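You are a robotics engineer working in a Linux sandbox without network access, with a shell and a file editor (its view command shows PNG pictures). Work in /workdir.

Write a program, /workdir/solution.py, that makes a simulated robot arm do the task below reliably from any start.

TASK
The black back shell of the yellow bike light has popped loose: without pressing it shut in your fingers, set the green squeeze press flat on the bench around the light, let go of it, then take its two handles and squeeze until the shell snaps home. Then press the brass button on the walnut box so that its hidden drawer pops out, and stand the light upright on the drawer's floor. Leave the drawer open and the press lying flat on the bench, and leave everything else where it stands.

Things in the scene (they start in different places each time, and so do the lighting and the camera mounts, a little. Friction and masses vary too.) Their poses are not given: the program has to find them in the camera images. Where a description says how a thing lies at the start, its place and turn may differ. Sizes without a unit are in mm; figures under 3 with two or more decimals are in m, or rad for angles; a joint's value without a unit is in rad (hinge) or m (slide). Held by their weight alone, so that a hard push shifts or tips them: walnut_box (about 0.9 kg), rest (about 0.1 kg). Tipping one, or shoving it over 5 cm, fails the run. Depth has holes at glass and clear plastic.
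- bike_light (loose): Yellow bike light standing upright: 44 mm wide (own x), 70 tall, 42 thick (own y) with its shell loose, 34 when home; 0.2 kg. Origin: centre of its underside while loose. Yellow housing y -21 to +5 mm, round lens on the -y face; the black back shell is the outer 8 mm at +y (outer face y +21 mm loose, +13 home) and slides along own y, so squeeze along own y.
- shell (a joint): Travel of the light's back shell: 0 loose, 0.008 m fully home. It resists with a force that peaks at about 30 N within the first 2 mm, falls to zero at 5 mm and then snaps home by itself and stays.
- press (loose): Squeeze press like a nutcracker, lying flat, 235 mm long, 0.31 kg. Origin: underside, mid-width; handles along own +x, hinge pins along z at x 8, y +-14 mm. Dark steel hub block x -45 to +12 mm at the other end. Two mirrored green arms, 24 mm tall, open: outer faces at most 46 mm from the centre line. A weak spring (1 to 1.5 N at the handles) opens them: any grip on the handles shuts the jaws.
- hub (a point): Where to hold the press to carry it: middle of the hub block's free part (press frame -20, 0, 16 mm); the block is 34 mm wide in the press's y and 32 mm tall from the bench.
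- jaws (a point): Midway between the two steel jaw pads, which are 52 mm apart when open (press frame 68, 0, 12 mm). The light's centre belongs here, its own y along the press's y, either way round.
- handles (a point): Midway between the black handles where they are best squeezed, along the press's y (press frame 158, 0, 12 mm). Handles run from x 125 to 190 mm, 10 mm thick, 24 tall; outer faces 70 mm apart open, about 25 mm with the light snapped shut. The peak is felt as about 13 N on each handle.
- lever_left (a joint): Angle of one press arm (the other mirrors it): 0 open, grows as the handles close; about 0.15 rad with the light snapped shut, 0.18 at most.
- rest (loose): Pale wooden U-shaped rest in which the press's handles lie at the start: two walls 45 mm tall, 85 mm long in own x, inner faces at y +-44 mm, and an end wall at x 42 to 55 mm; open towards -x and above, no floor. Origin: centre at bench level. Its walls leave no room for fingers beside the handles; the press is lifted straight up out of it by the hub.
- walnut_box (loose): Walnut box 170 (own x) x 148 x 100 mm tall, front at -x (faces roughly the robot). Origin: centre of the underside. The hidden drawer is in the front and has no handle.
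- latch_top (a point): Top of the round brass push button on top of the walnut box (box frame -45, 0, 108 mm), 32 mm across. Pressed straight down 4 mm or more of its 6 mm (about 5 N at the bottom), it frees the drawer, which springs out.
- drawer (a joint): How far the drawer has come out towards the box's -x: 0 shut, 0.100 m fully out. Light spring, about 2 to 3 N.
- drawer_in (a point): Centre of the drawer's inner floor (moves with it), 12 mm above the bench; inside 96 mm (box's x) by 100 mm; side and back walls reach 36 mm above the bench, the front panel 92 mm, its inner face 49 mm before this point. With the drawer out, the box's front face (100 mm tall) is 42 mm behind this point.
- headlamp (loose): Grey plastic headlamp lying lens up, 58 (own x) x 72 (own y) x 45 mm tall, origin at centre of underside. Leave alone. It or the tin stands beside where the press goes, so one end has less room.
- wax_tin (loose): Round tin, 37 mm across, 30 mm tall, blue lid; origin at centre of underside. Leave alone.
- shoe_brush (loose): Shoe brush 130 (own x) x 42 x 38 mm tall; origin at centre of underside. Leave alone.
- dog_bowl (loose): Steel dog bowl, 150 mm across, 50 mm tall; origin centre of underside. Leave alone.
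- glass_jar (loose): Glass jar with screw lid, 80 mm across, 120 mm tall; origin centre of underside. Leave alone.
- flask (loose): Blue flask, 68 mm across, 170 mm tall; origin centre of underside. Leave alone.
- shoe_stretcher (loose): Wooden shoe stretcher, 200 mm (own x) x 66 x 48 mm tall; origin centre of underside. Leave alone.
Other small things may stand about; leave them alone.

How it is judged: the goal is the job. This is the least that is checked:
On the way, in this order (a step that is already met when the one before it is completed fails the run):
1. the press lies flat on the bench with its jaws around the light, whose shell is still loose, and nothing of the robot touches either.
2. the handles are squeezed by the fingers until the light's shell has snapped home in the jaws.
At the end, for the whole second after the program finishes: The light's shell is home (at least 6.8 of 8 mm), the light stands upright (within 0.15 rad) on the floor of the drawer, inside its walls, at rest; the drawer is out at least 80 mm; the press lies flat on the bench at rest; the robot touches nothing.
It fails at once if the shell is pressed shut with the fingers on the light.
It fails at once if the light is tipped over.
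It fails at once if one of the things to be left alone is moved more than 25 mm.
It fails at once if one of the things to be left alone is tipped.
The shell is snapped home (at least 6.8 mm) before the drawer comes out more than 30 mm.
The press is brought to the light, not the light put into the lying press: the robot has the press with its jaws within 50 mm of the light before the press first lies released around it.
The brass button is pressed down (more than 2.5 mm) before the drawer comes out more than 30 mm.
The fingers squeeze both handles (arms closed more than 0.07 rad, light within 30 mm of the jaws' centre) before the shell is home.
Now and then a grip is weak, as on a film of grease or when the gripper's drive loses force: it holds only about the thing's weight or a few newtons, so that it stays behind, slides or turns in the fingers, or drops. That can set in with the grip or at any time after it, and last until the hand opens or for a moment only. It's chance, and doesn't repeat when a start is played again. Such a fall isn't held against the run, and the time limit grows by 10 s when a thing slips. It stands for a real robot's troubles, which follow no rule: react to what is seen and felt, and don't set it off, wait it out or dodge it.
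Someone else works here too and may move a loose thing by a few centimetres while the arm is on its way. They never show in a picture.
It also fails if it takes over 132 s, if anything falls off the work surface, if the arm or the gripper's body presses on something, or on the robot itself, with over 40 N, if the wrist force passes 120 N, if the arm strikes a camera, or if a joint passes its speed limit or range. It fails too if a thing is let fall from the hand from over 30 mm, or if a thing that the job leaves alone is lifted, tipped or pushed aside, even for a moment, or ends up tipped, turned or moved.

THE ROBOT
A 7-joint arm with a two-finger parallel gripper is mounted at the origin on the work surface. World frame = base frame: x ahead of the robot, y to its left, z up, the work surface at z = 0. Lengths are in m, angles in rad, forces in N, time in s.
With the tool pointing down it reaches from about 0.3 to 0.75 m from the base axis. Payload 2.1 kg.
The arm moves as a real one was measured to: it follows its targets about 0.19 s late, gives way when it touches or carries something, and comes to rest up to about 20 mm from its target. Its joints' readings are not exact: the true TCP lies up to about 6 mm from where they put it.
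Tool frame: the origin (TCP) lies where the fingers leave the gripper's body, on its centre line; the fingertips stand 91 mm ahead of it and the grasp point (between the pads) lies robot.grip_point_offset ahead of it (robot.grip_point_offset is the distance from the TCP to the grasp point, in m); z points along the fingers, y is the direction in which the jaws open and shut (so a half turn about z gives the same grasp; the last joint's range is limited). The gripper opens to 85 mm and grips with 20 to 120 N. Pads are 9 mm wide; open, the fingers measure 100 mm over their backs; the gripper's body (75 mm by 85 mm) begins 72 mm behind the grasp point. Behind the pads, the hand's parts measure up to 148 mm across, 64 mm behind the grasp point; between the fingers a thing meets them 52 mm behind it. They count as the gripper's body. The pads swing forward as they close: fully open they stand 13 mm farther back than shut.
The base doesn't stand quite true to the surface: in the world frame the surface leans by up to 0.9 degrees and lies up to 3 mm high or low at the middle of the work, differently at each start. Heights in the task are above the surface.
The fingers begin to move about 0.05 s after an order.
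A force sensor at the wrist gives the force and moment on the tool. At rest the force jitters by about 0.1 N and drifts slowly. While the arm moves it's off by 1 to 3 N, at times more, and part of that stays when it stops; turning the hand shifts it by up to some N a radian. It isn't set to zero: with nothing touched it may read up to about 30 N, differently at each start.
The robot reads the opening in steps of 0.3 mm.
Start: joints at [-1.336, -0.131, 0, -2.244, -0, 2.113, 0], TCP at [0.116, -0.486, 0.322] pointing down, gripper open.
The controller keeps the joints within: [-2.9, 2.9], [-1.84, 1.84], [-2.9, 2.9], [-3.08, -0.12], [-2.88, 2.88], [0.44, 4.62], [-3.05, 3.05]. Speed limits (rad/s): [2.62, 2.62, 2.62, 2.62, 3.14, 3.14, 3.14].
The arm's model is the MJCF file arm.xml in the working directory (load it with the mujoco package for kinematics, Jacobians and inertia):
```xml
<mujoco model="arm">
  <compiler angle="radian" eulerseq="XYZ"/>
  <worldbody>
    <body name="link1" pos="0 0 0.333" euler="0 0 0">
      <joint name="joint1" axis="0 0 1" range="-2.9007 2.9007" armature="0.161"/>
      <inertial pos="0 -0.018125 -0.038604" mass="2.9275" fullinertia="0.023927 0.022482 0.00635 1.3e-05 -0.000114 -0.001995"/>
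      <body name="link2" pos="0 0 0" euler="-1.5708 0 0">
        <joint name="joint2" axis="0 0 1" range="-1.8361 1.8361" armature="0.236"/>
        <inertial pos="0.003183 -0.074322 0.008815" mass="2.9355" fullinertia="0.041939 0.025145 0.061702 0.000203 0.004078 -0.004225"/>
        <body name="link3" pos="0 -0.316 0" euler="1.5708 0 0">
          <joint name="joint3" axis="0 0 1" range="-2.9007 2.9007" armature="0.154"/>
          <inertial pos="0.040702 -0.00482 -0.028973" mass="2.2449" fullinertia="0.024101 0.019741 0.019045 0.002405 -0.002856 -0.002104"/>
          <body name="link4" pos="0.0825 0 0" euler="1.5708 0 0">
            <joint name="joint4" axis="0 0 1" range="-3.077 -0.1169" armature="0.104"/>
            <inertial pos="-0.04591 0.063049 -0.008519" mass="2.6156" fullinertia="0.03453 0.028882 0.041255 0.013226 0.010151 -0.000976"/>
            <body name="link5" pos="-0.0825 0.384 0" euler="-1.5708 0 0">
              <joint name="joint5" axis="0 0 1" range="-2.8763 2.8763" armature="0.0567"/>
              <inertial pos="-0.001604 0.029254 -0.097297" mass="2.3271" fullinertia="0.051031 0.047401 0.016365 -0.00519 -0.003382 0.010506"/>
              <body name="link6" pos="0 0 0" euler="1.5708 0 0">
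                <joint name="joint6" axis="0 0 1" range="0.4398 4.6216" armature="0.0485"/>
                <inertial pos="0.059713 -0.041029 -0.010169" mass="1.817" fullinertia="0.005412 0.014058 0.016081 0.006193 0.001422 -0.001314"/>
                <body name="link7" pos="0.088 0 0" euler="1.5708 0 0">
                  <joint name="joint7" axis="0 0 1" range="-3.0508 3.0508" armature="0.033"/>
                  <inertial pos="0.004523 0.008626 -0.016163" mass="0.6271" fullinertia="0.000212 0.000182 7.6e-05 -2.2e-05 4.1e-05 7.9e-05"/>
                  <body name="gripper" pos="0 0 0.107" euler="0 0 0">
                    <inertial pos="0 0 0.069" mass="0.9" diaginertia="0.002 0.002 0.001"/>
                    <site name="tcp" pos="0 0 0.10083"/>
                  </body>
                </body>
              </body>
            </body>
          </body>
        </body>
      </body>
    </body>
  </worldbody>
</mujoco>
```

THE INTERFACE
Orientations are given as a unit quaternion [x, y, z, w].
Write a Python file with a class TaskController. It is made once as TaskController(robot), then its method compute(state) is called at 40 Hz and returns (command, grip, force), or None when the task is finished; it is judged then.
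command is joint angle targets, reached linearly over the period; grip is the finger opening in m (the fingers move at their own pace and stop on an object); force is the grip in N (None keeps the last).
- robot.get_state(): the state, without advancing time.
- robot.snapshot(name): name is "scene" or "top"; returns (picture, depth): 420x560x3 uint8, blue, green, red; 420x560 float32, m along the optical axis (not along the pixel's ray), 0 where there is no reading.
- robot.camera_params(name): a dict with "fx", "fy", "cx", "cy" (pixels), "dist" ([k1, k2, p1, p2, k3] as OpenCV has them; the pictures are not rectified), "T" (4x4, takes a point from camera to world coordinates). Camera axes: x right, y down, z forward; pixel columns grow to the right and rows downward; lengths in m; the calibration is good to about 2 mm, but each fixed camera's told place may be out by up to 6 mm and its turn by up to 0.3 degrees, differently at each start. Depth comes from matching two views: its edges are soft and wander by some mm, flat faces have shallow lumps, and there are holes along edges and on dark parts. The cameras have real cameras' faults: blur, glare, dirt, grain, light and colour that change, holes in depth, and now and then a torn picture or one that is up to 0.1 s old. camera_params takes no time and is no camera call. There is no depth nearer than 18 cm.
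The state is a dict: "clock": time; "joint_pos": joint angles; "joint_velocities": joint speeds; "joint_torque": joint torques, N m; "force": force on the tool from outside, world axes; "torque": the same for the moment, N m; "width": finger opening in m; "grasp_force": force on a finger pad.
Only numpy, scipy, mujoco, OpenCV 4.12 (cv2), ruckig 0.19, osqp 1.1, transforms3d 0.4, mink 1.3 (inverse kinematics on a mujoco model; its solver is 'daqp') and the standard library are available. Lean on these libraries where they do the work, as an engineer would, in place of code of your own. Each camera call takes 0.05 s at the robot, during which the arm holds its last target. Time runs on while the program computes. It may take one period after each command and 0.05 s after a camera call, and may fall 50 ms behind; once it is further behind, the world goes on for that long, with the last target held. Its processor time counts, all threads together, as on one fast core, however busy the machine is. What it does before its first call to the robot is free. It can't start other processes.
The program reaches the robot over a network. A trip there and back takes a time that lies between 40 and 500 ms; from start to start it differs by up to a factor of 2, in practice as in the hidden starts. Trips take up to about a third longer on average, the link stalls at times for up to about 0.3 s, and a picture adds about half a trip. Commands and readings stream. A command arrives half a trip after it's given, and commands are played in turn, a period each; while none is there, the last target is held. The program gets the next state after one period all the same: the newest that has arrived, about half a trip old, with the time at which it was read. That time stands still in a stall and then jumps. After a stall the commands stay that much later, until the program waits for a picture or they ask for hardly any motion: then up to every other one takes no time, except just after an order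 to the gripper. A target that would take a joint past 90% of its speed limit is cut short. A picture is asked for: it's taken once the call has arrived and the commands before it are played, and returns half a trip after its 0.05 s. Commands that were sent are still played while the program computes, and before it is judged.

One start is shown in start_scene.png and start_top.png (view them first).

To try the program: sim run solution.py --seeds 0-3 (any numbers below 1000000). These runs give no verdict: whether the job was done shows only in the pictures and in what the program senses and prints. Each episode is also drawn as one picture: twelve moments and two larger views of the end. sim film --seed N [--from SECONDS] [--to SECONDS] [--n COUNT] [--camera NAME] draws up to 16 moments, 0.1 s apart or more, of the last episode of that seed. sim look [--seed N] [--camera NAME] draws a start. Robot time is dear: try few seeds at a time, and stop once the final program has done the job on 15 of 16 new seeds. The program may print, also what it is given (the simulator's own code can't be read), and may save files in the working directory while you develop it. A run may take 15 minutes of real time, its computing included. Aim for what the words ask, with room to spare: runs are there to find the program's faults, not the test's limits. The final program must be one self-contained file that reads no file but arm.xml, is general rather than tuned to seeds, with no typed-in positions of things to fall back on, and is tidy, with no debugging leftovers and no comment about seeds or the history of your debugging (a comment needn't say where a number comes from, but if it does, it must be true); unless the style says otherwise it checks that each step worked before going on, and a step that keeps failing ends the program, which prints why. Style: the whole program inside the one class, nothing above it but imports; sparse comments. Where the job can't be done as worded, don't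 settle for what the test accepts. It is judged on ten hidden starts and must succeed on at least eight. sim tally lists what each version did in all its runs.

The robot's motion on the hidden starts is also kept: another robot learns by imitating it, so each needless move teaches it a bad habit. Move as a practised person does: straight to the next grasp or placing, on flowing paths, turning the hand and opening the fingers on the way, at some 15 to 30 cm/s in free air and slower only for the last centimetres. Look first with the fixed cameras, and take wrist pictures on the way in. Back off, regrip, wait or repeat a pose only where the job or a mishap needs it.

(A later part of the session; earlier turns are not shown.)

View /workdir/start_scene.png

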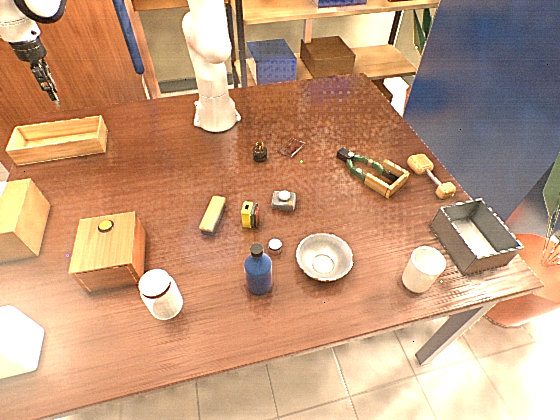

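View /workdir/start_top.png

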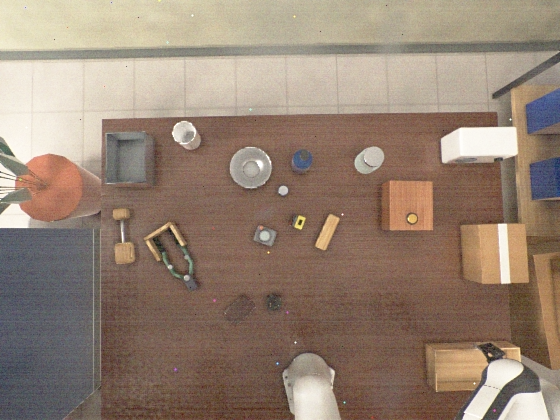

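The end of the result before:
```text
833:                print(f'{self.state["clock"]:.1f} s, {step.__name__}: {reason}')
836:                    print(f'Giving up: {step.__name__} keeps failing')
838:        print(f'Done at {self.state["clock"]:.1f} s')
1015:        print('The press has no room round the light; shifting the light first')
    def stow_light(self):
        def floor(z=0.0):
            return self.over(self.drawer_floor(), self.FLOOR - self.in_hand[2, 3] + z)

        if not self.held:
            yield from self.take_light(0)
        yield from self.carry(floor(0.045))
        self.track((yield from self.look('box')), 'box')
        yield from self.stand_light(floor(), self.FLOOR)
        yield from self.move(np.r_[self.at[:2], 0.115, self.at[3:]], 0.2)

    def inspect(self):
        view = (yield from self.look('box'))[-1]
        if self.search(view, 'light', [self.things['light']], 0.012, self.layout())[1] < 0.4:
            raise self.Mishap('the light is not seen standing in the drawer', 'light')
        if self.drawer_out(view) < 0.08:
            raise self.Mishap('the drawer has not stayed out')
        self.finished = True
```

```bash
cd /workdir; sim run solution.py --seeds 30-33
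```

```text
seed 30: ran (41.94 s, 2.08 s of it while the program computed)
  peaks (forces smoothed over 0.04 s; joint_speed as a share of its limit): {'wrist_N': 12.88, 'joint_speed': 0.39}
  printed:
    Done at 40.5 s
seed 31: ran (38.78 s, 1.91 s of it while the program computed)
  peaks (forces smoothed over 0.04 s; joint_speed as a share of its limit): {'wrist_N': 12.27, 'joint_speed': 0.33}; upsets: ['walnut_box was moved 18 mm at 13.7 s']
  printed:
    Done at 37.3 s
seed 32: ran (36.9 s, 1.91 s of it while the program computed)
  peaks (forces smoothed over 0.04 s; joint_speed as a share of its limit): {'wrist_N': 13.58, 'joint_speed': 0.27}
  printed:
    Done at 35.4 s
seed 33: ran (39.5 s, 2.07 s of it while the program computed)
  peaks (forces smoothed over 0.04 s; joint_speed as a share of its limit): {'wrist_N': 14.39, 'joint_speed': 0.3}; upsets: ['walnut_box was moved 18 mm at 21.8 s']
  printed:
    Done at 38.0 s
seed 30 drawn, picture: /workdir/pics/film_58_30.png
seed 31 drawn, picture: /workdir/pics/film_58_31.png
seed 32 drawn, picture: /workdir/pics/film_58_32.png
seed 33 drawn, picture: /workdir/pics/film_58_33.png
4 run
```

View /workdir/pics/film_58_30.png

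View /workdir/pics/film_58_31.png

View /workdir/pics/film_58_32.png

View /workdir/pics/film_58_33.png

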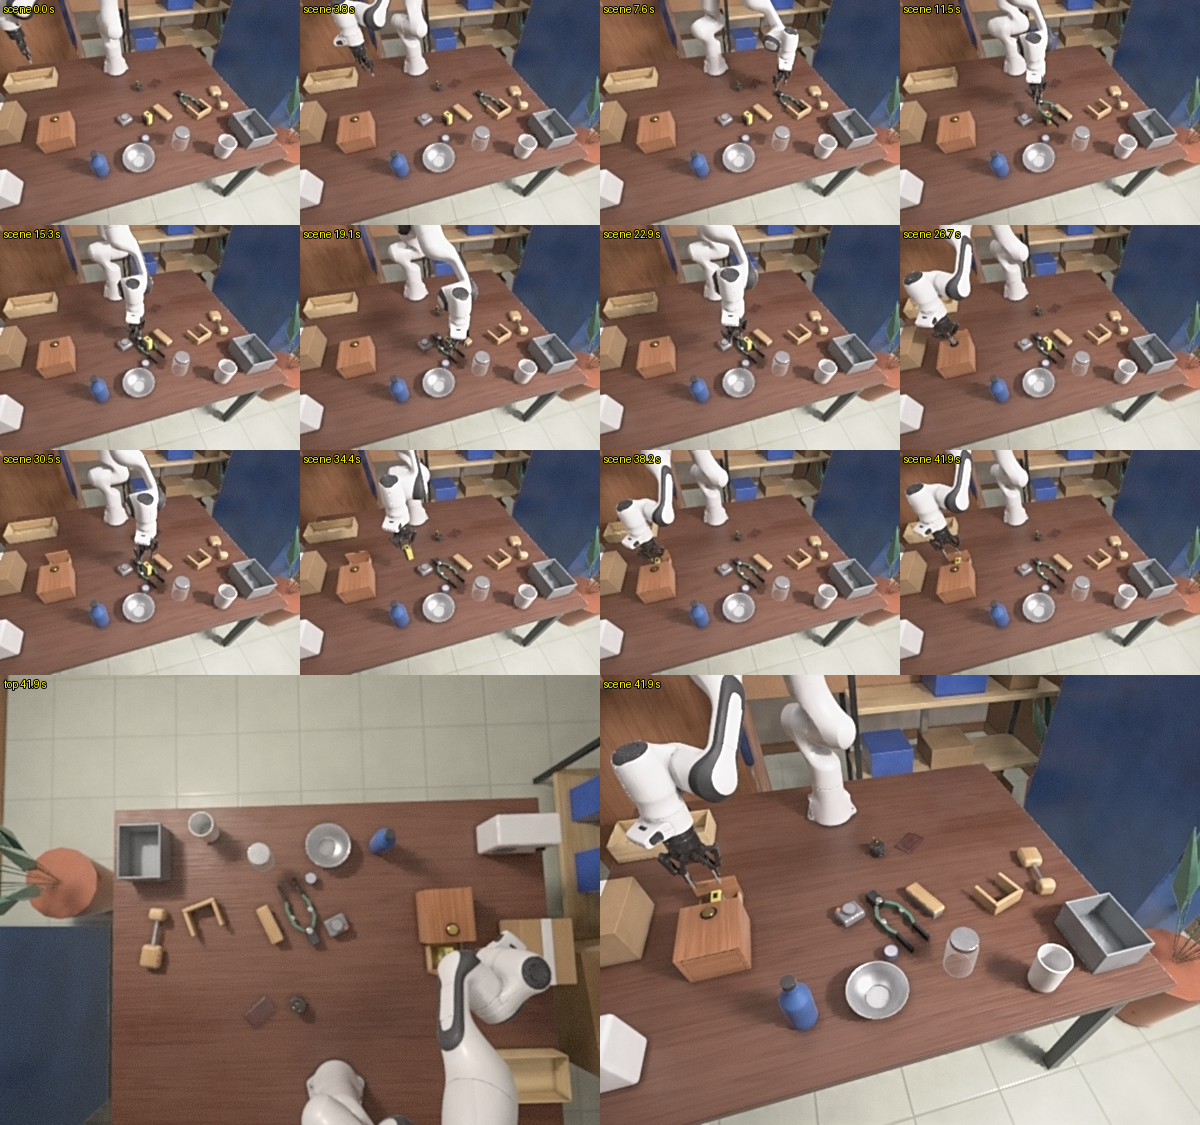

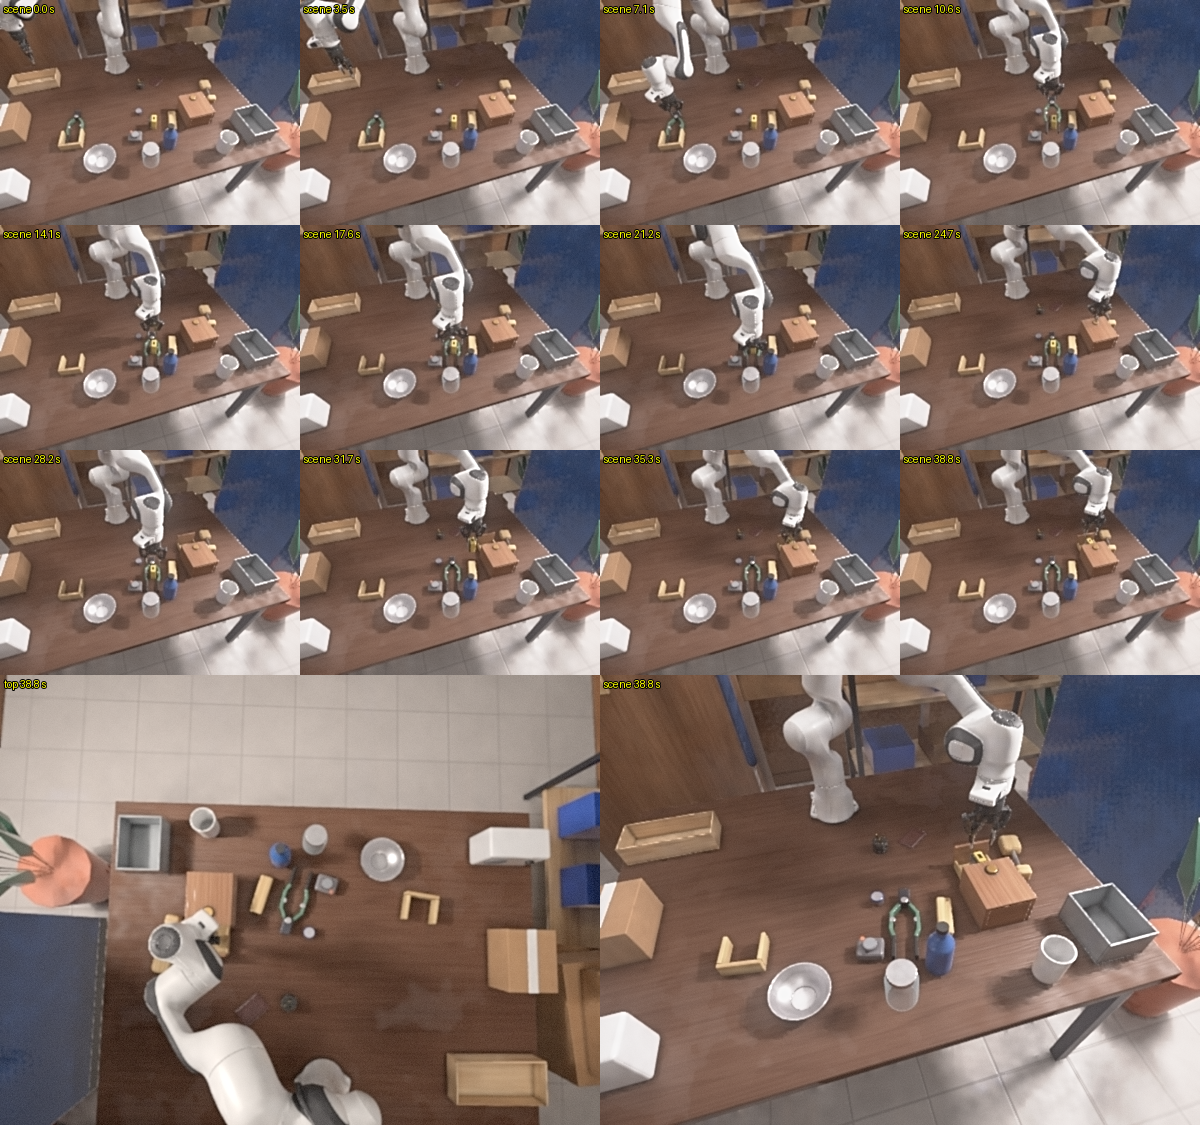

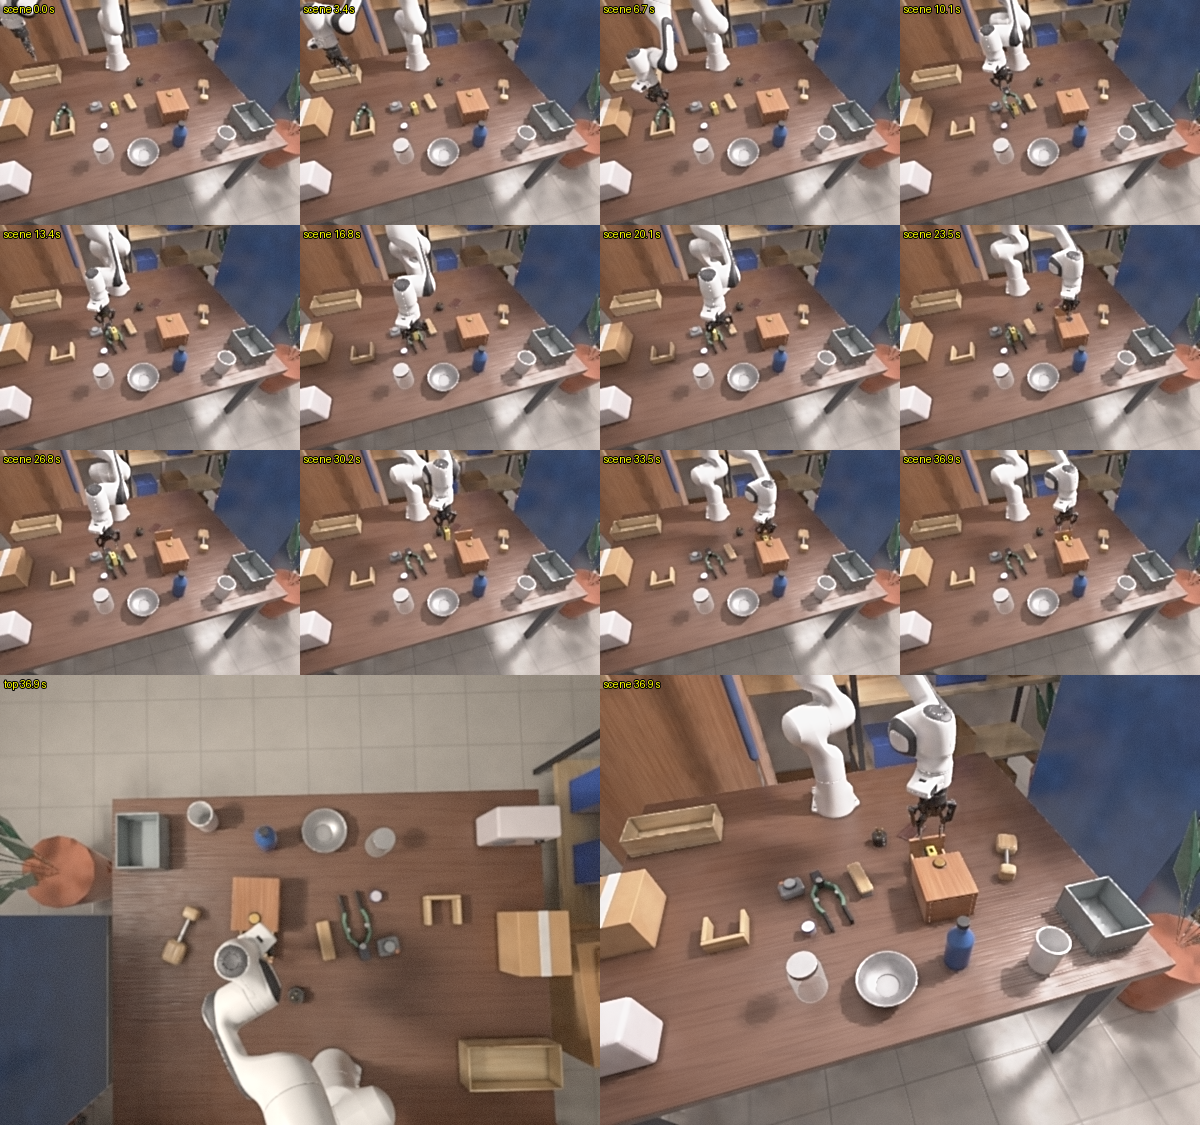

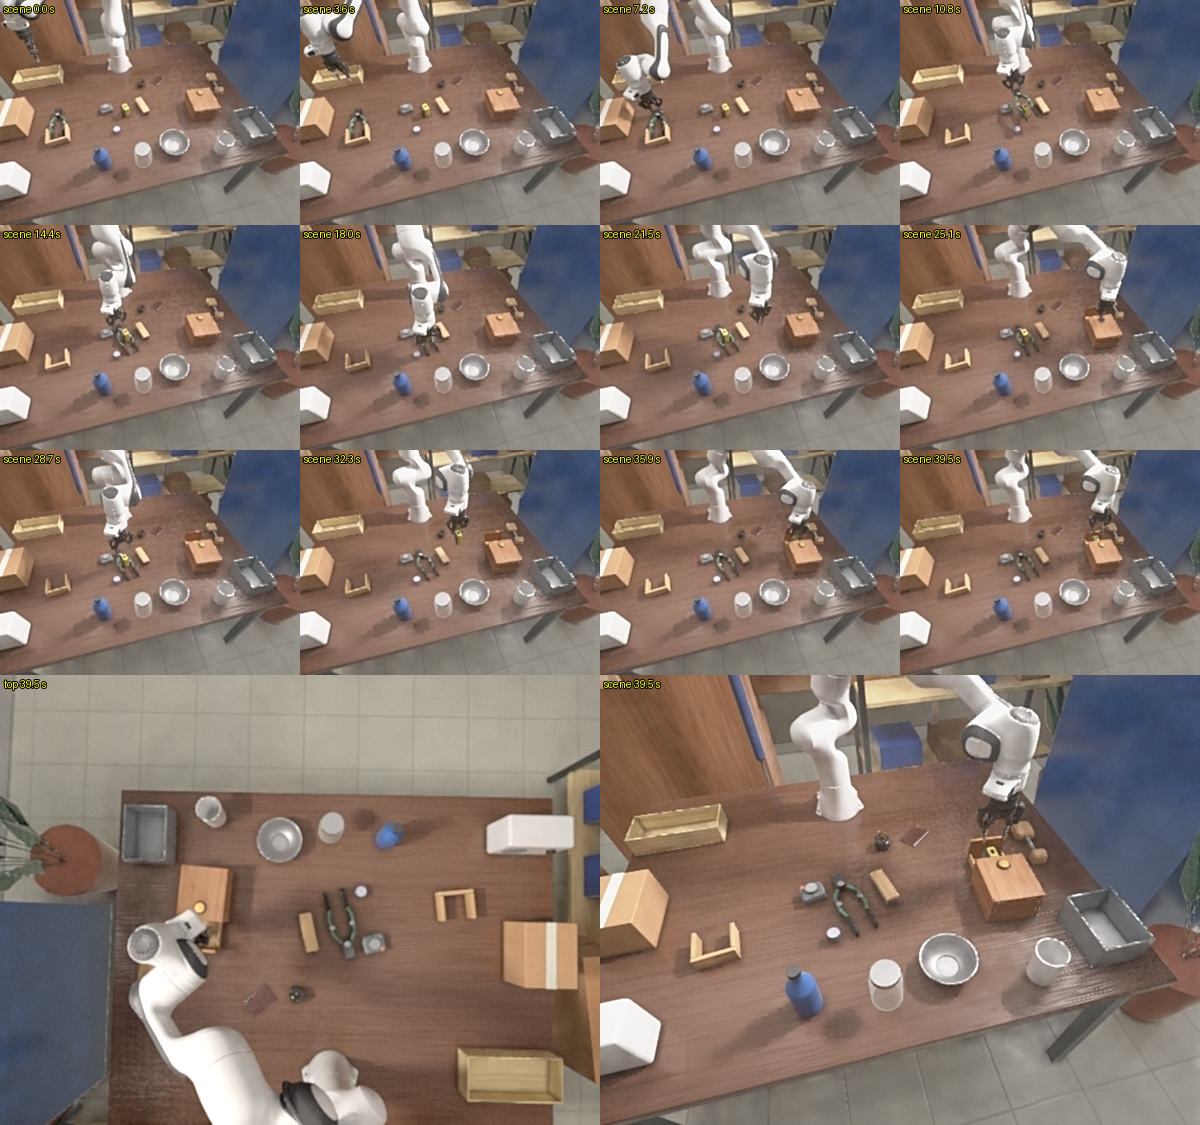

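```bash
cd /workdir; sim run solution.py --seeds 34-37
```

```text
seed 34: ran (37.16 s, 1.93 s of it while the program computed)
  peaks (forces smoothed over 0.04 s; joint_speed as a share of its limit): {'wrist_N': 13.75, 'joint_speed': 0.49}
  printed:
    Done at 35.7 s
seed 35: ran (37.68 s, 1.86 s of it while the program computed)
  peaks (forces smoothed over 0.04 s; joint_speed as a share of its limit): {'wrist_N': 12.87, 'joint_speed': 0.33}; upsets: ['walnut_box was moved 22 mm at 20.4 s']
  printed:
    Done at 36.2 s
seed 36: ran (40.13 s, 1.84 s of it while the program computed)
  peaks (forces smoothed over 0.04 s; joint_speed as a share of its limit): {'wrist_N': 14.88, 'joint_speed': 0.44}
  printed:
    Done at 38.7 s
seed 37: ran (36.64 s, 1.81 s of it while the program computed)
  peaks (forces smoothed over 0.04 s; joint_speed as a share of its limit): {'wrist_N': 13.85, 'joint_speed': 0.25}
  printed:
    Done at 35.2 s
seed 34 drawn, picture: /workdir/pics/film_62_34.png
seed 35 drawn, picture: /workdir/pics/film_62_35.png
seed 36 drawn, picture: /workdir/pics/film_62_36.png
seed 37 drawn, picture: /workdir/pics/film_62_37.png
4 run
```

View /workdir/pics/film_62_34.png

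View /workdir/pics/film_62_35.png

View /workdir/pics/film_62_36.png

View /workdir/pics/film_62_37.png

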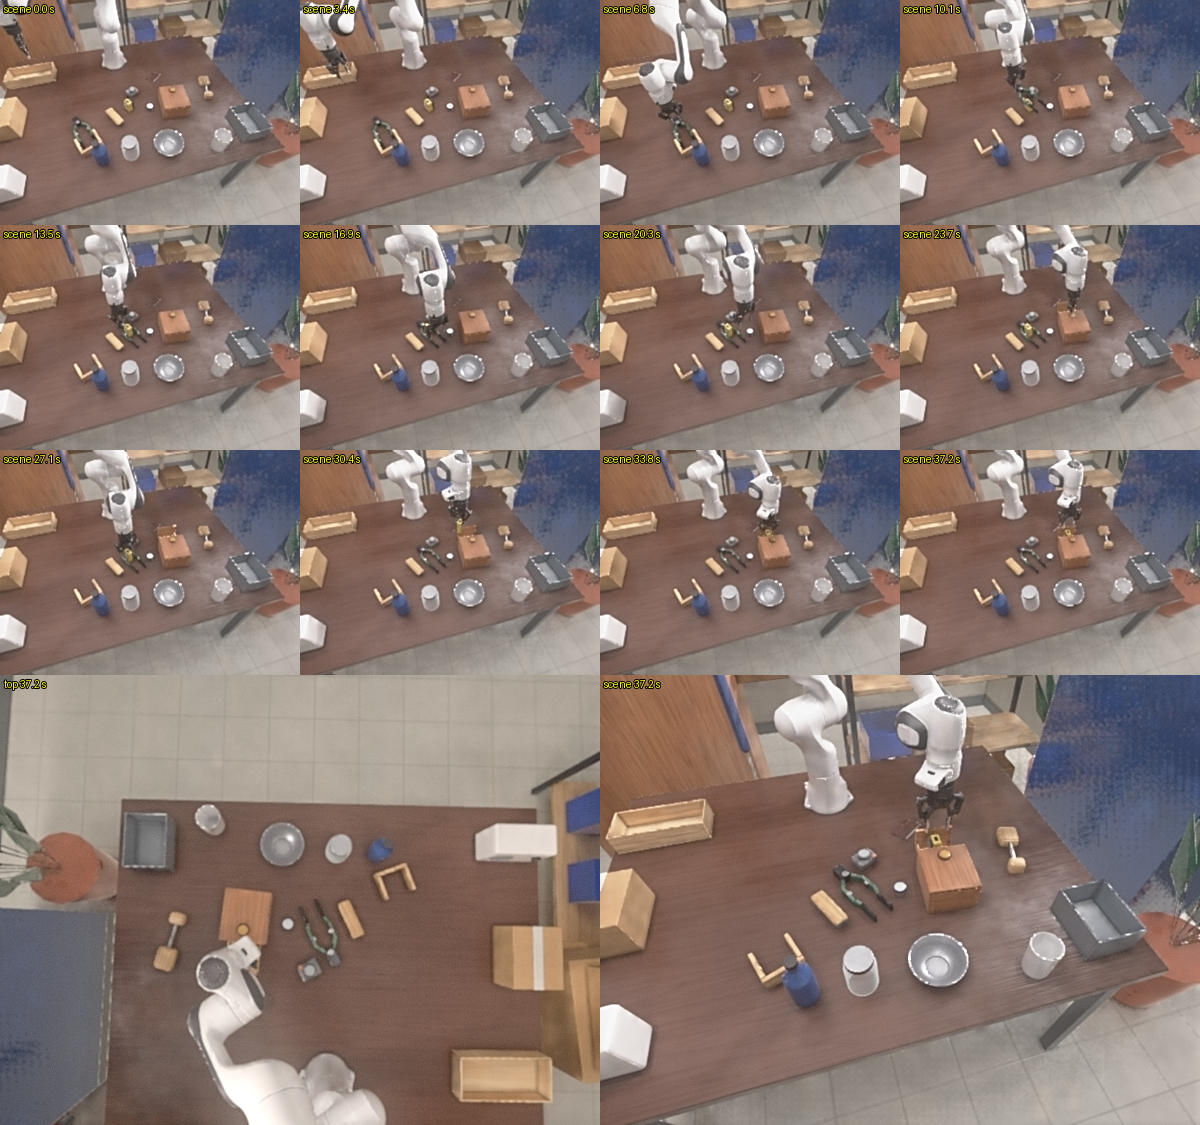

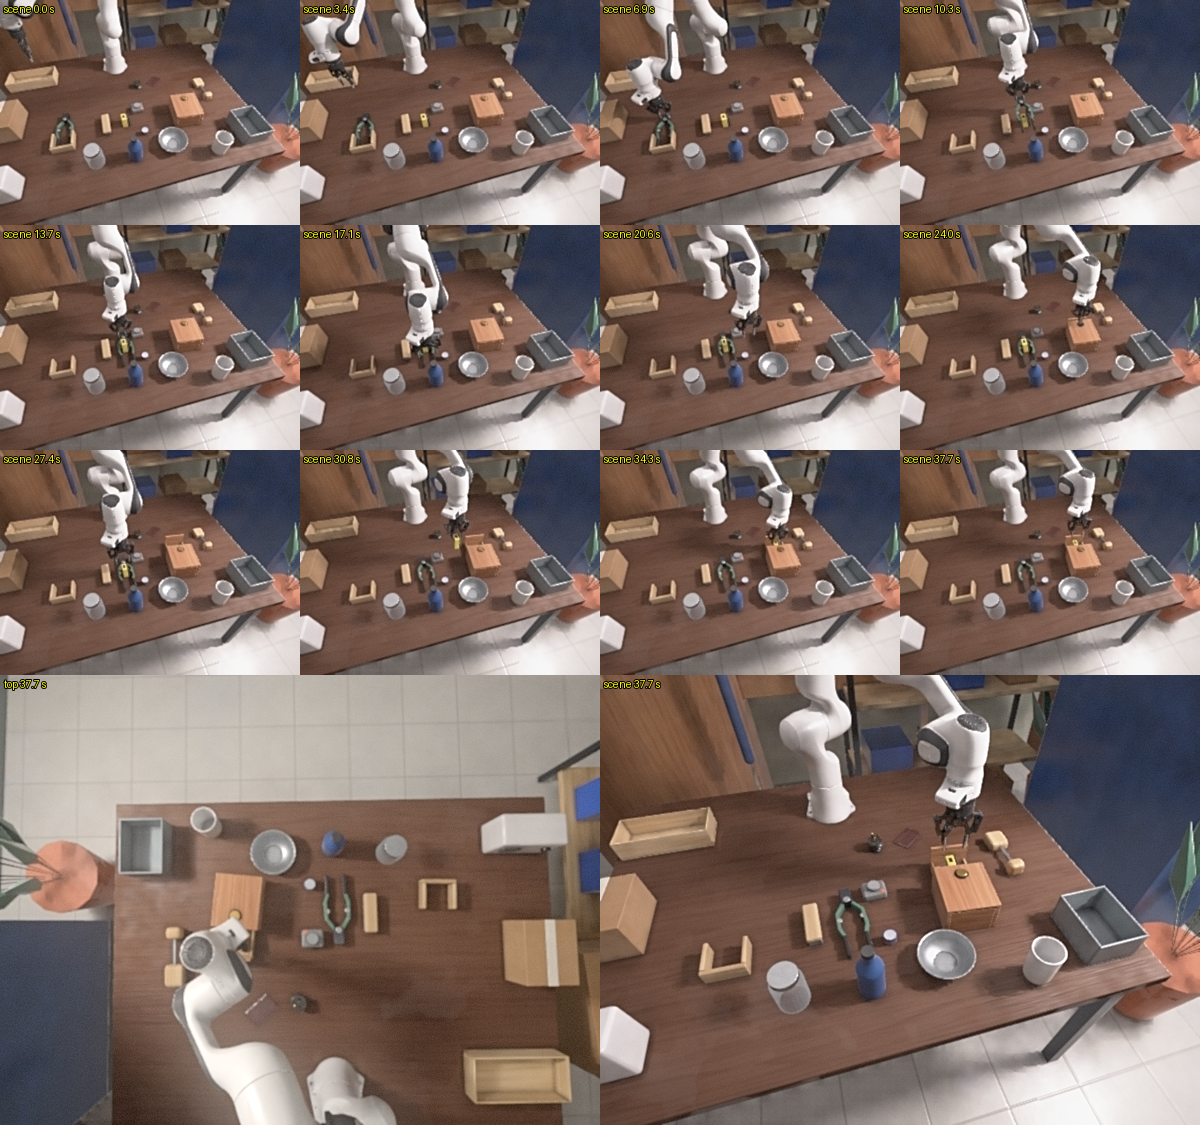

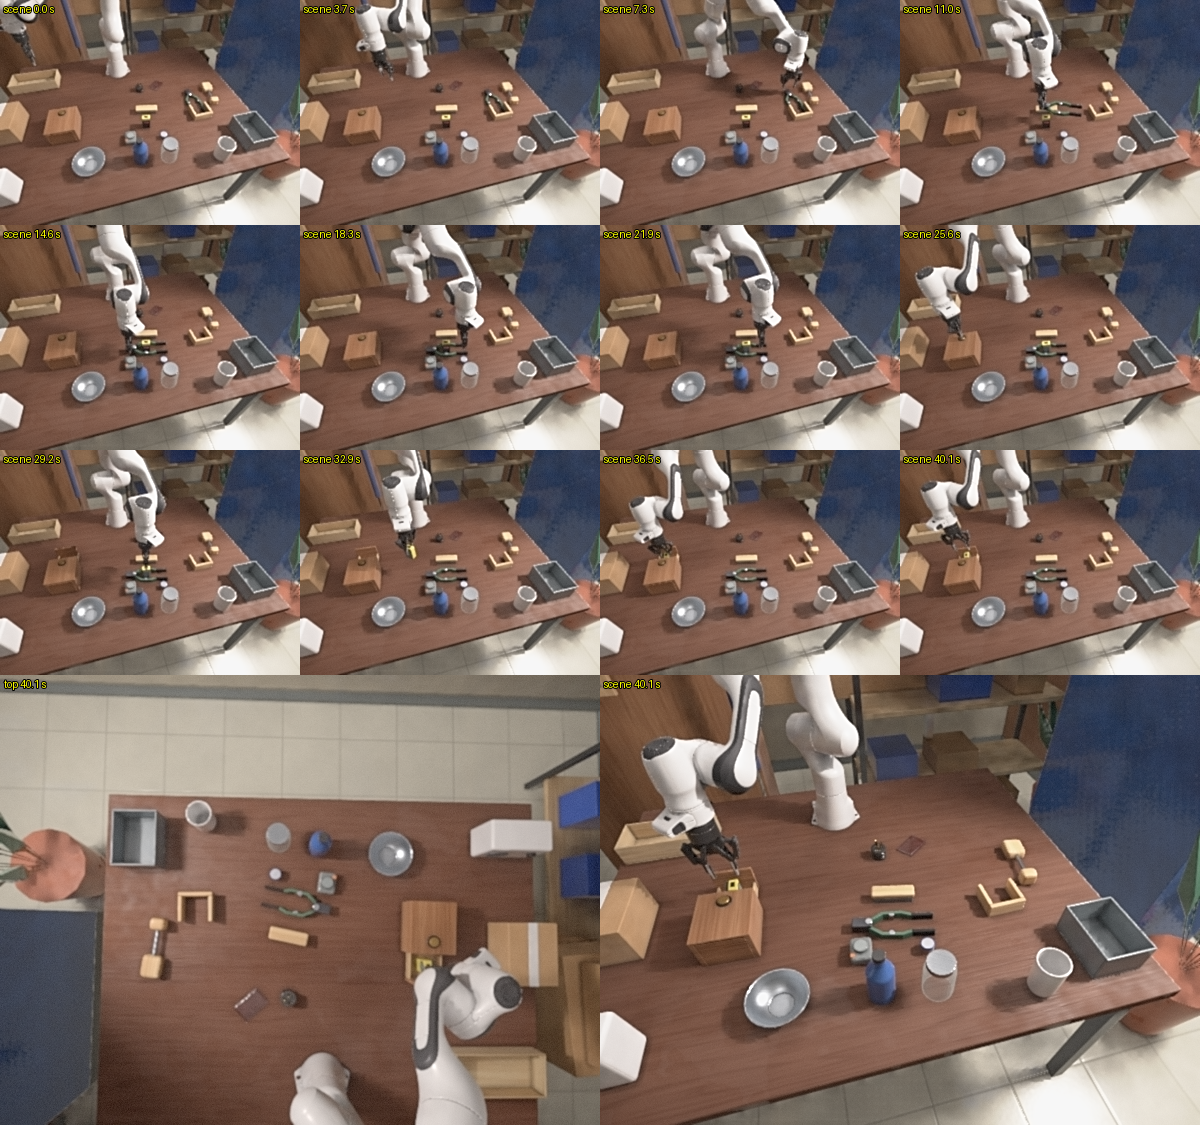

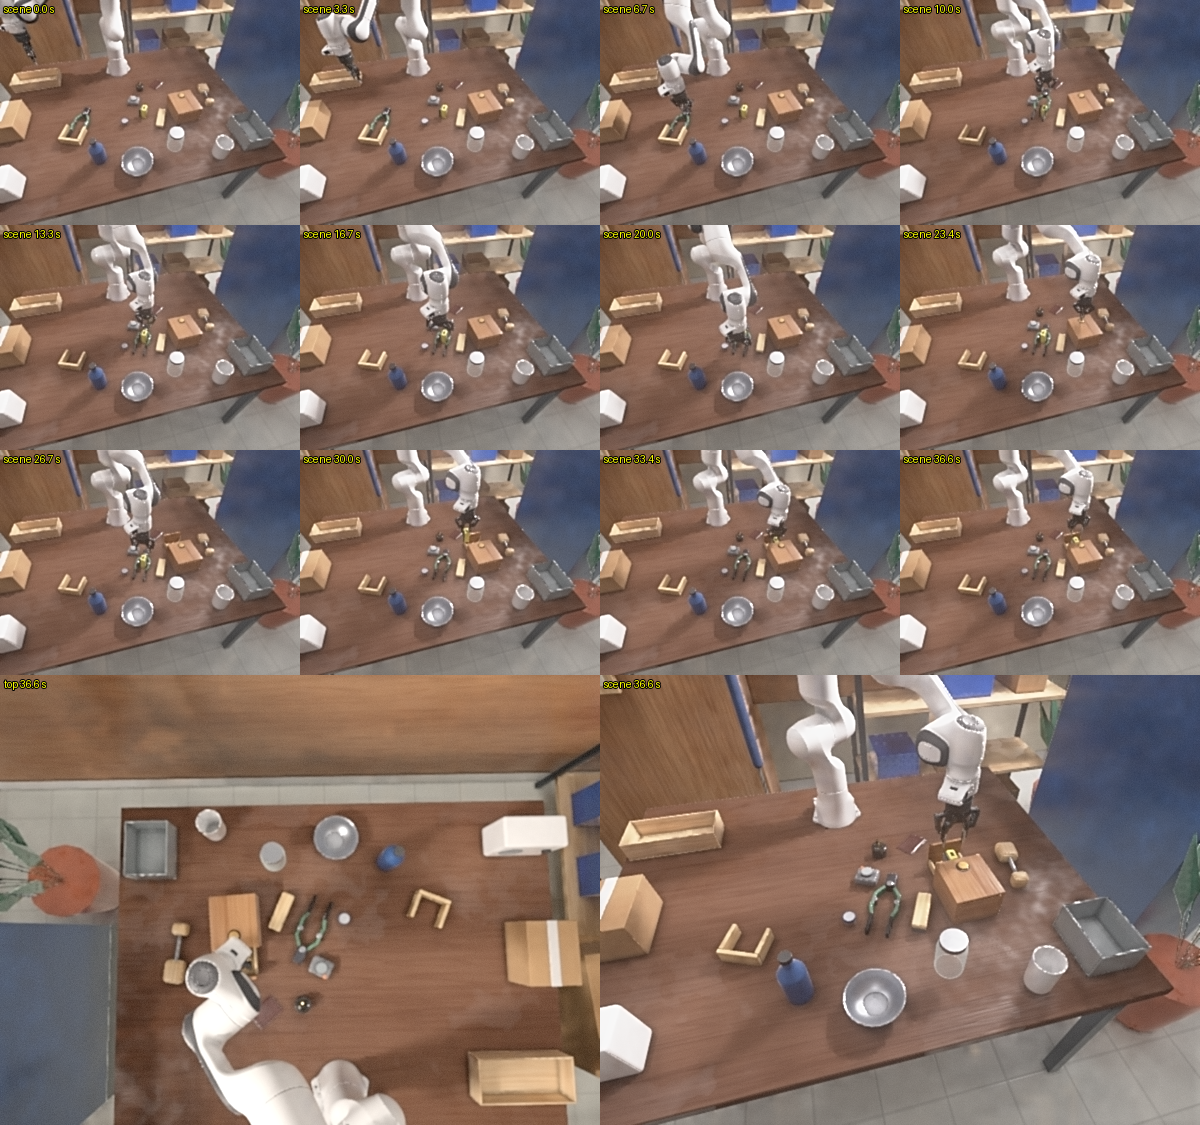

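```bash
cd /workdir; sim run solution.py --seeds 38-41
```

```text
seed 38: ran (41.09 s, 2.07 s of it while the program computed)
  peaks (forces smoothed over 0.04 s; joint_speed as a share of its limit): {'wrist_N': 13.23, 'joint_speed': 0.46}; upsets: ['walnut_box was moved 34 mm at 24.3 s']
  printed:
    Done at 39.7 s
seed 39: ran (38.47 s, 2.09 s of it while the program computed)
  peaks (forces smoothed over 0.04 s; joint_speed as a share of its limit): {'wrist_N': 13.27, 'joint_speed': 0.55}
  printed:
    Done at 37.0 s
seed 40: ran (38.73 s, 1.81 s of it while the program computed)
  peaks (forces smoothed over 0.04 s; joint_speed as a share of its limit): {'wrist_N': 14.5, 'joint_speed': 0.31}
  printed:
    Done at 37.2 s
seed 41: ran (40.69 s, 1.92 s of it while the program computed)
  peaks (forces smoothed over 0.04 s; joint_speed as a share of its limit): {'wrist_N': 12.87, 'joint_speed': 0.5}; upsets: ['walnut_box was moved 15 mm at 22.8 s']
  printed:
    Done at 39.2 s
seed 38 drawn, picture: /workdir/pics/film_66_38.png
seed 39 drawn, picture: /workdir/pics/film_66_39.png
seed 40 drawn, picture: /workdir/pics/film_66_40.png
seed 41 drawn, picture: /workdir/pics/film_66_41.png
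4 run
```

View /workdir/pics/film_66_38.png

View /workdir/pics/film_66_39.png

View /workdir/pics/film_66_40.png

View /workdir/pics/film_66_41.png

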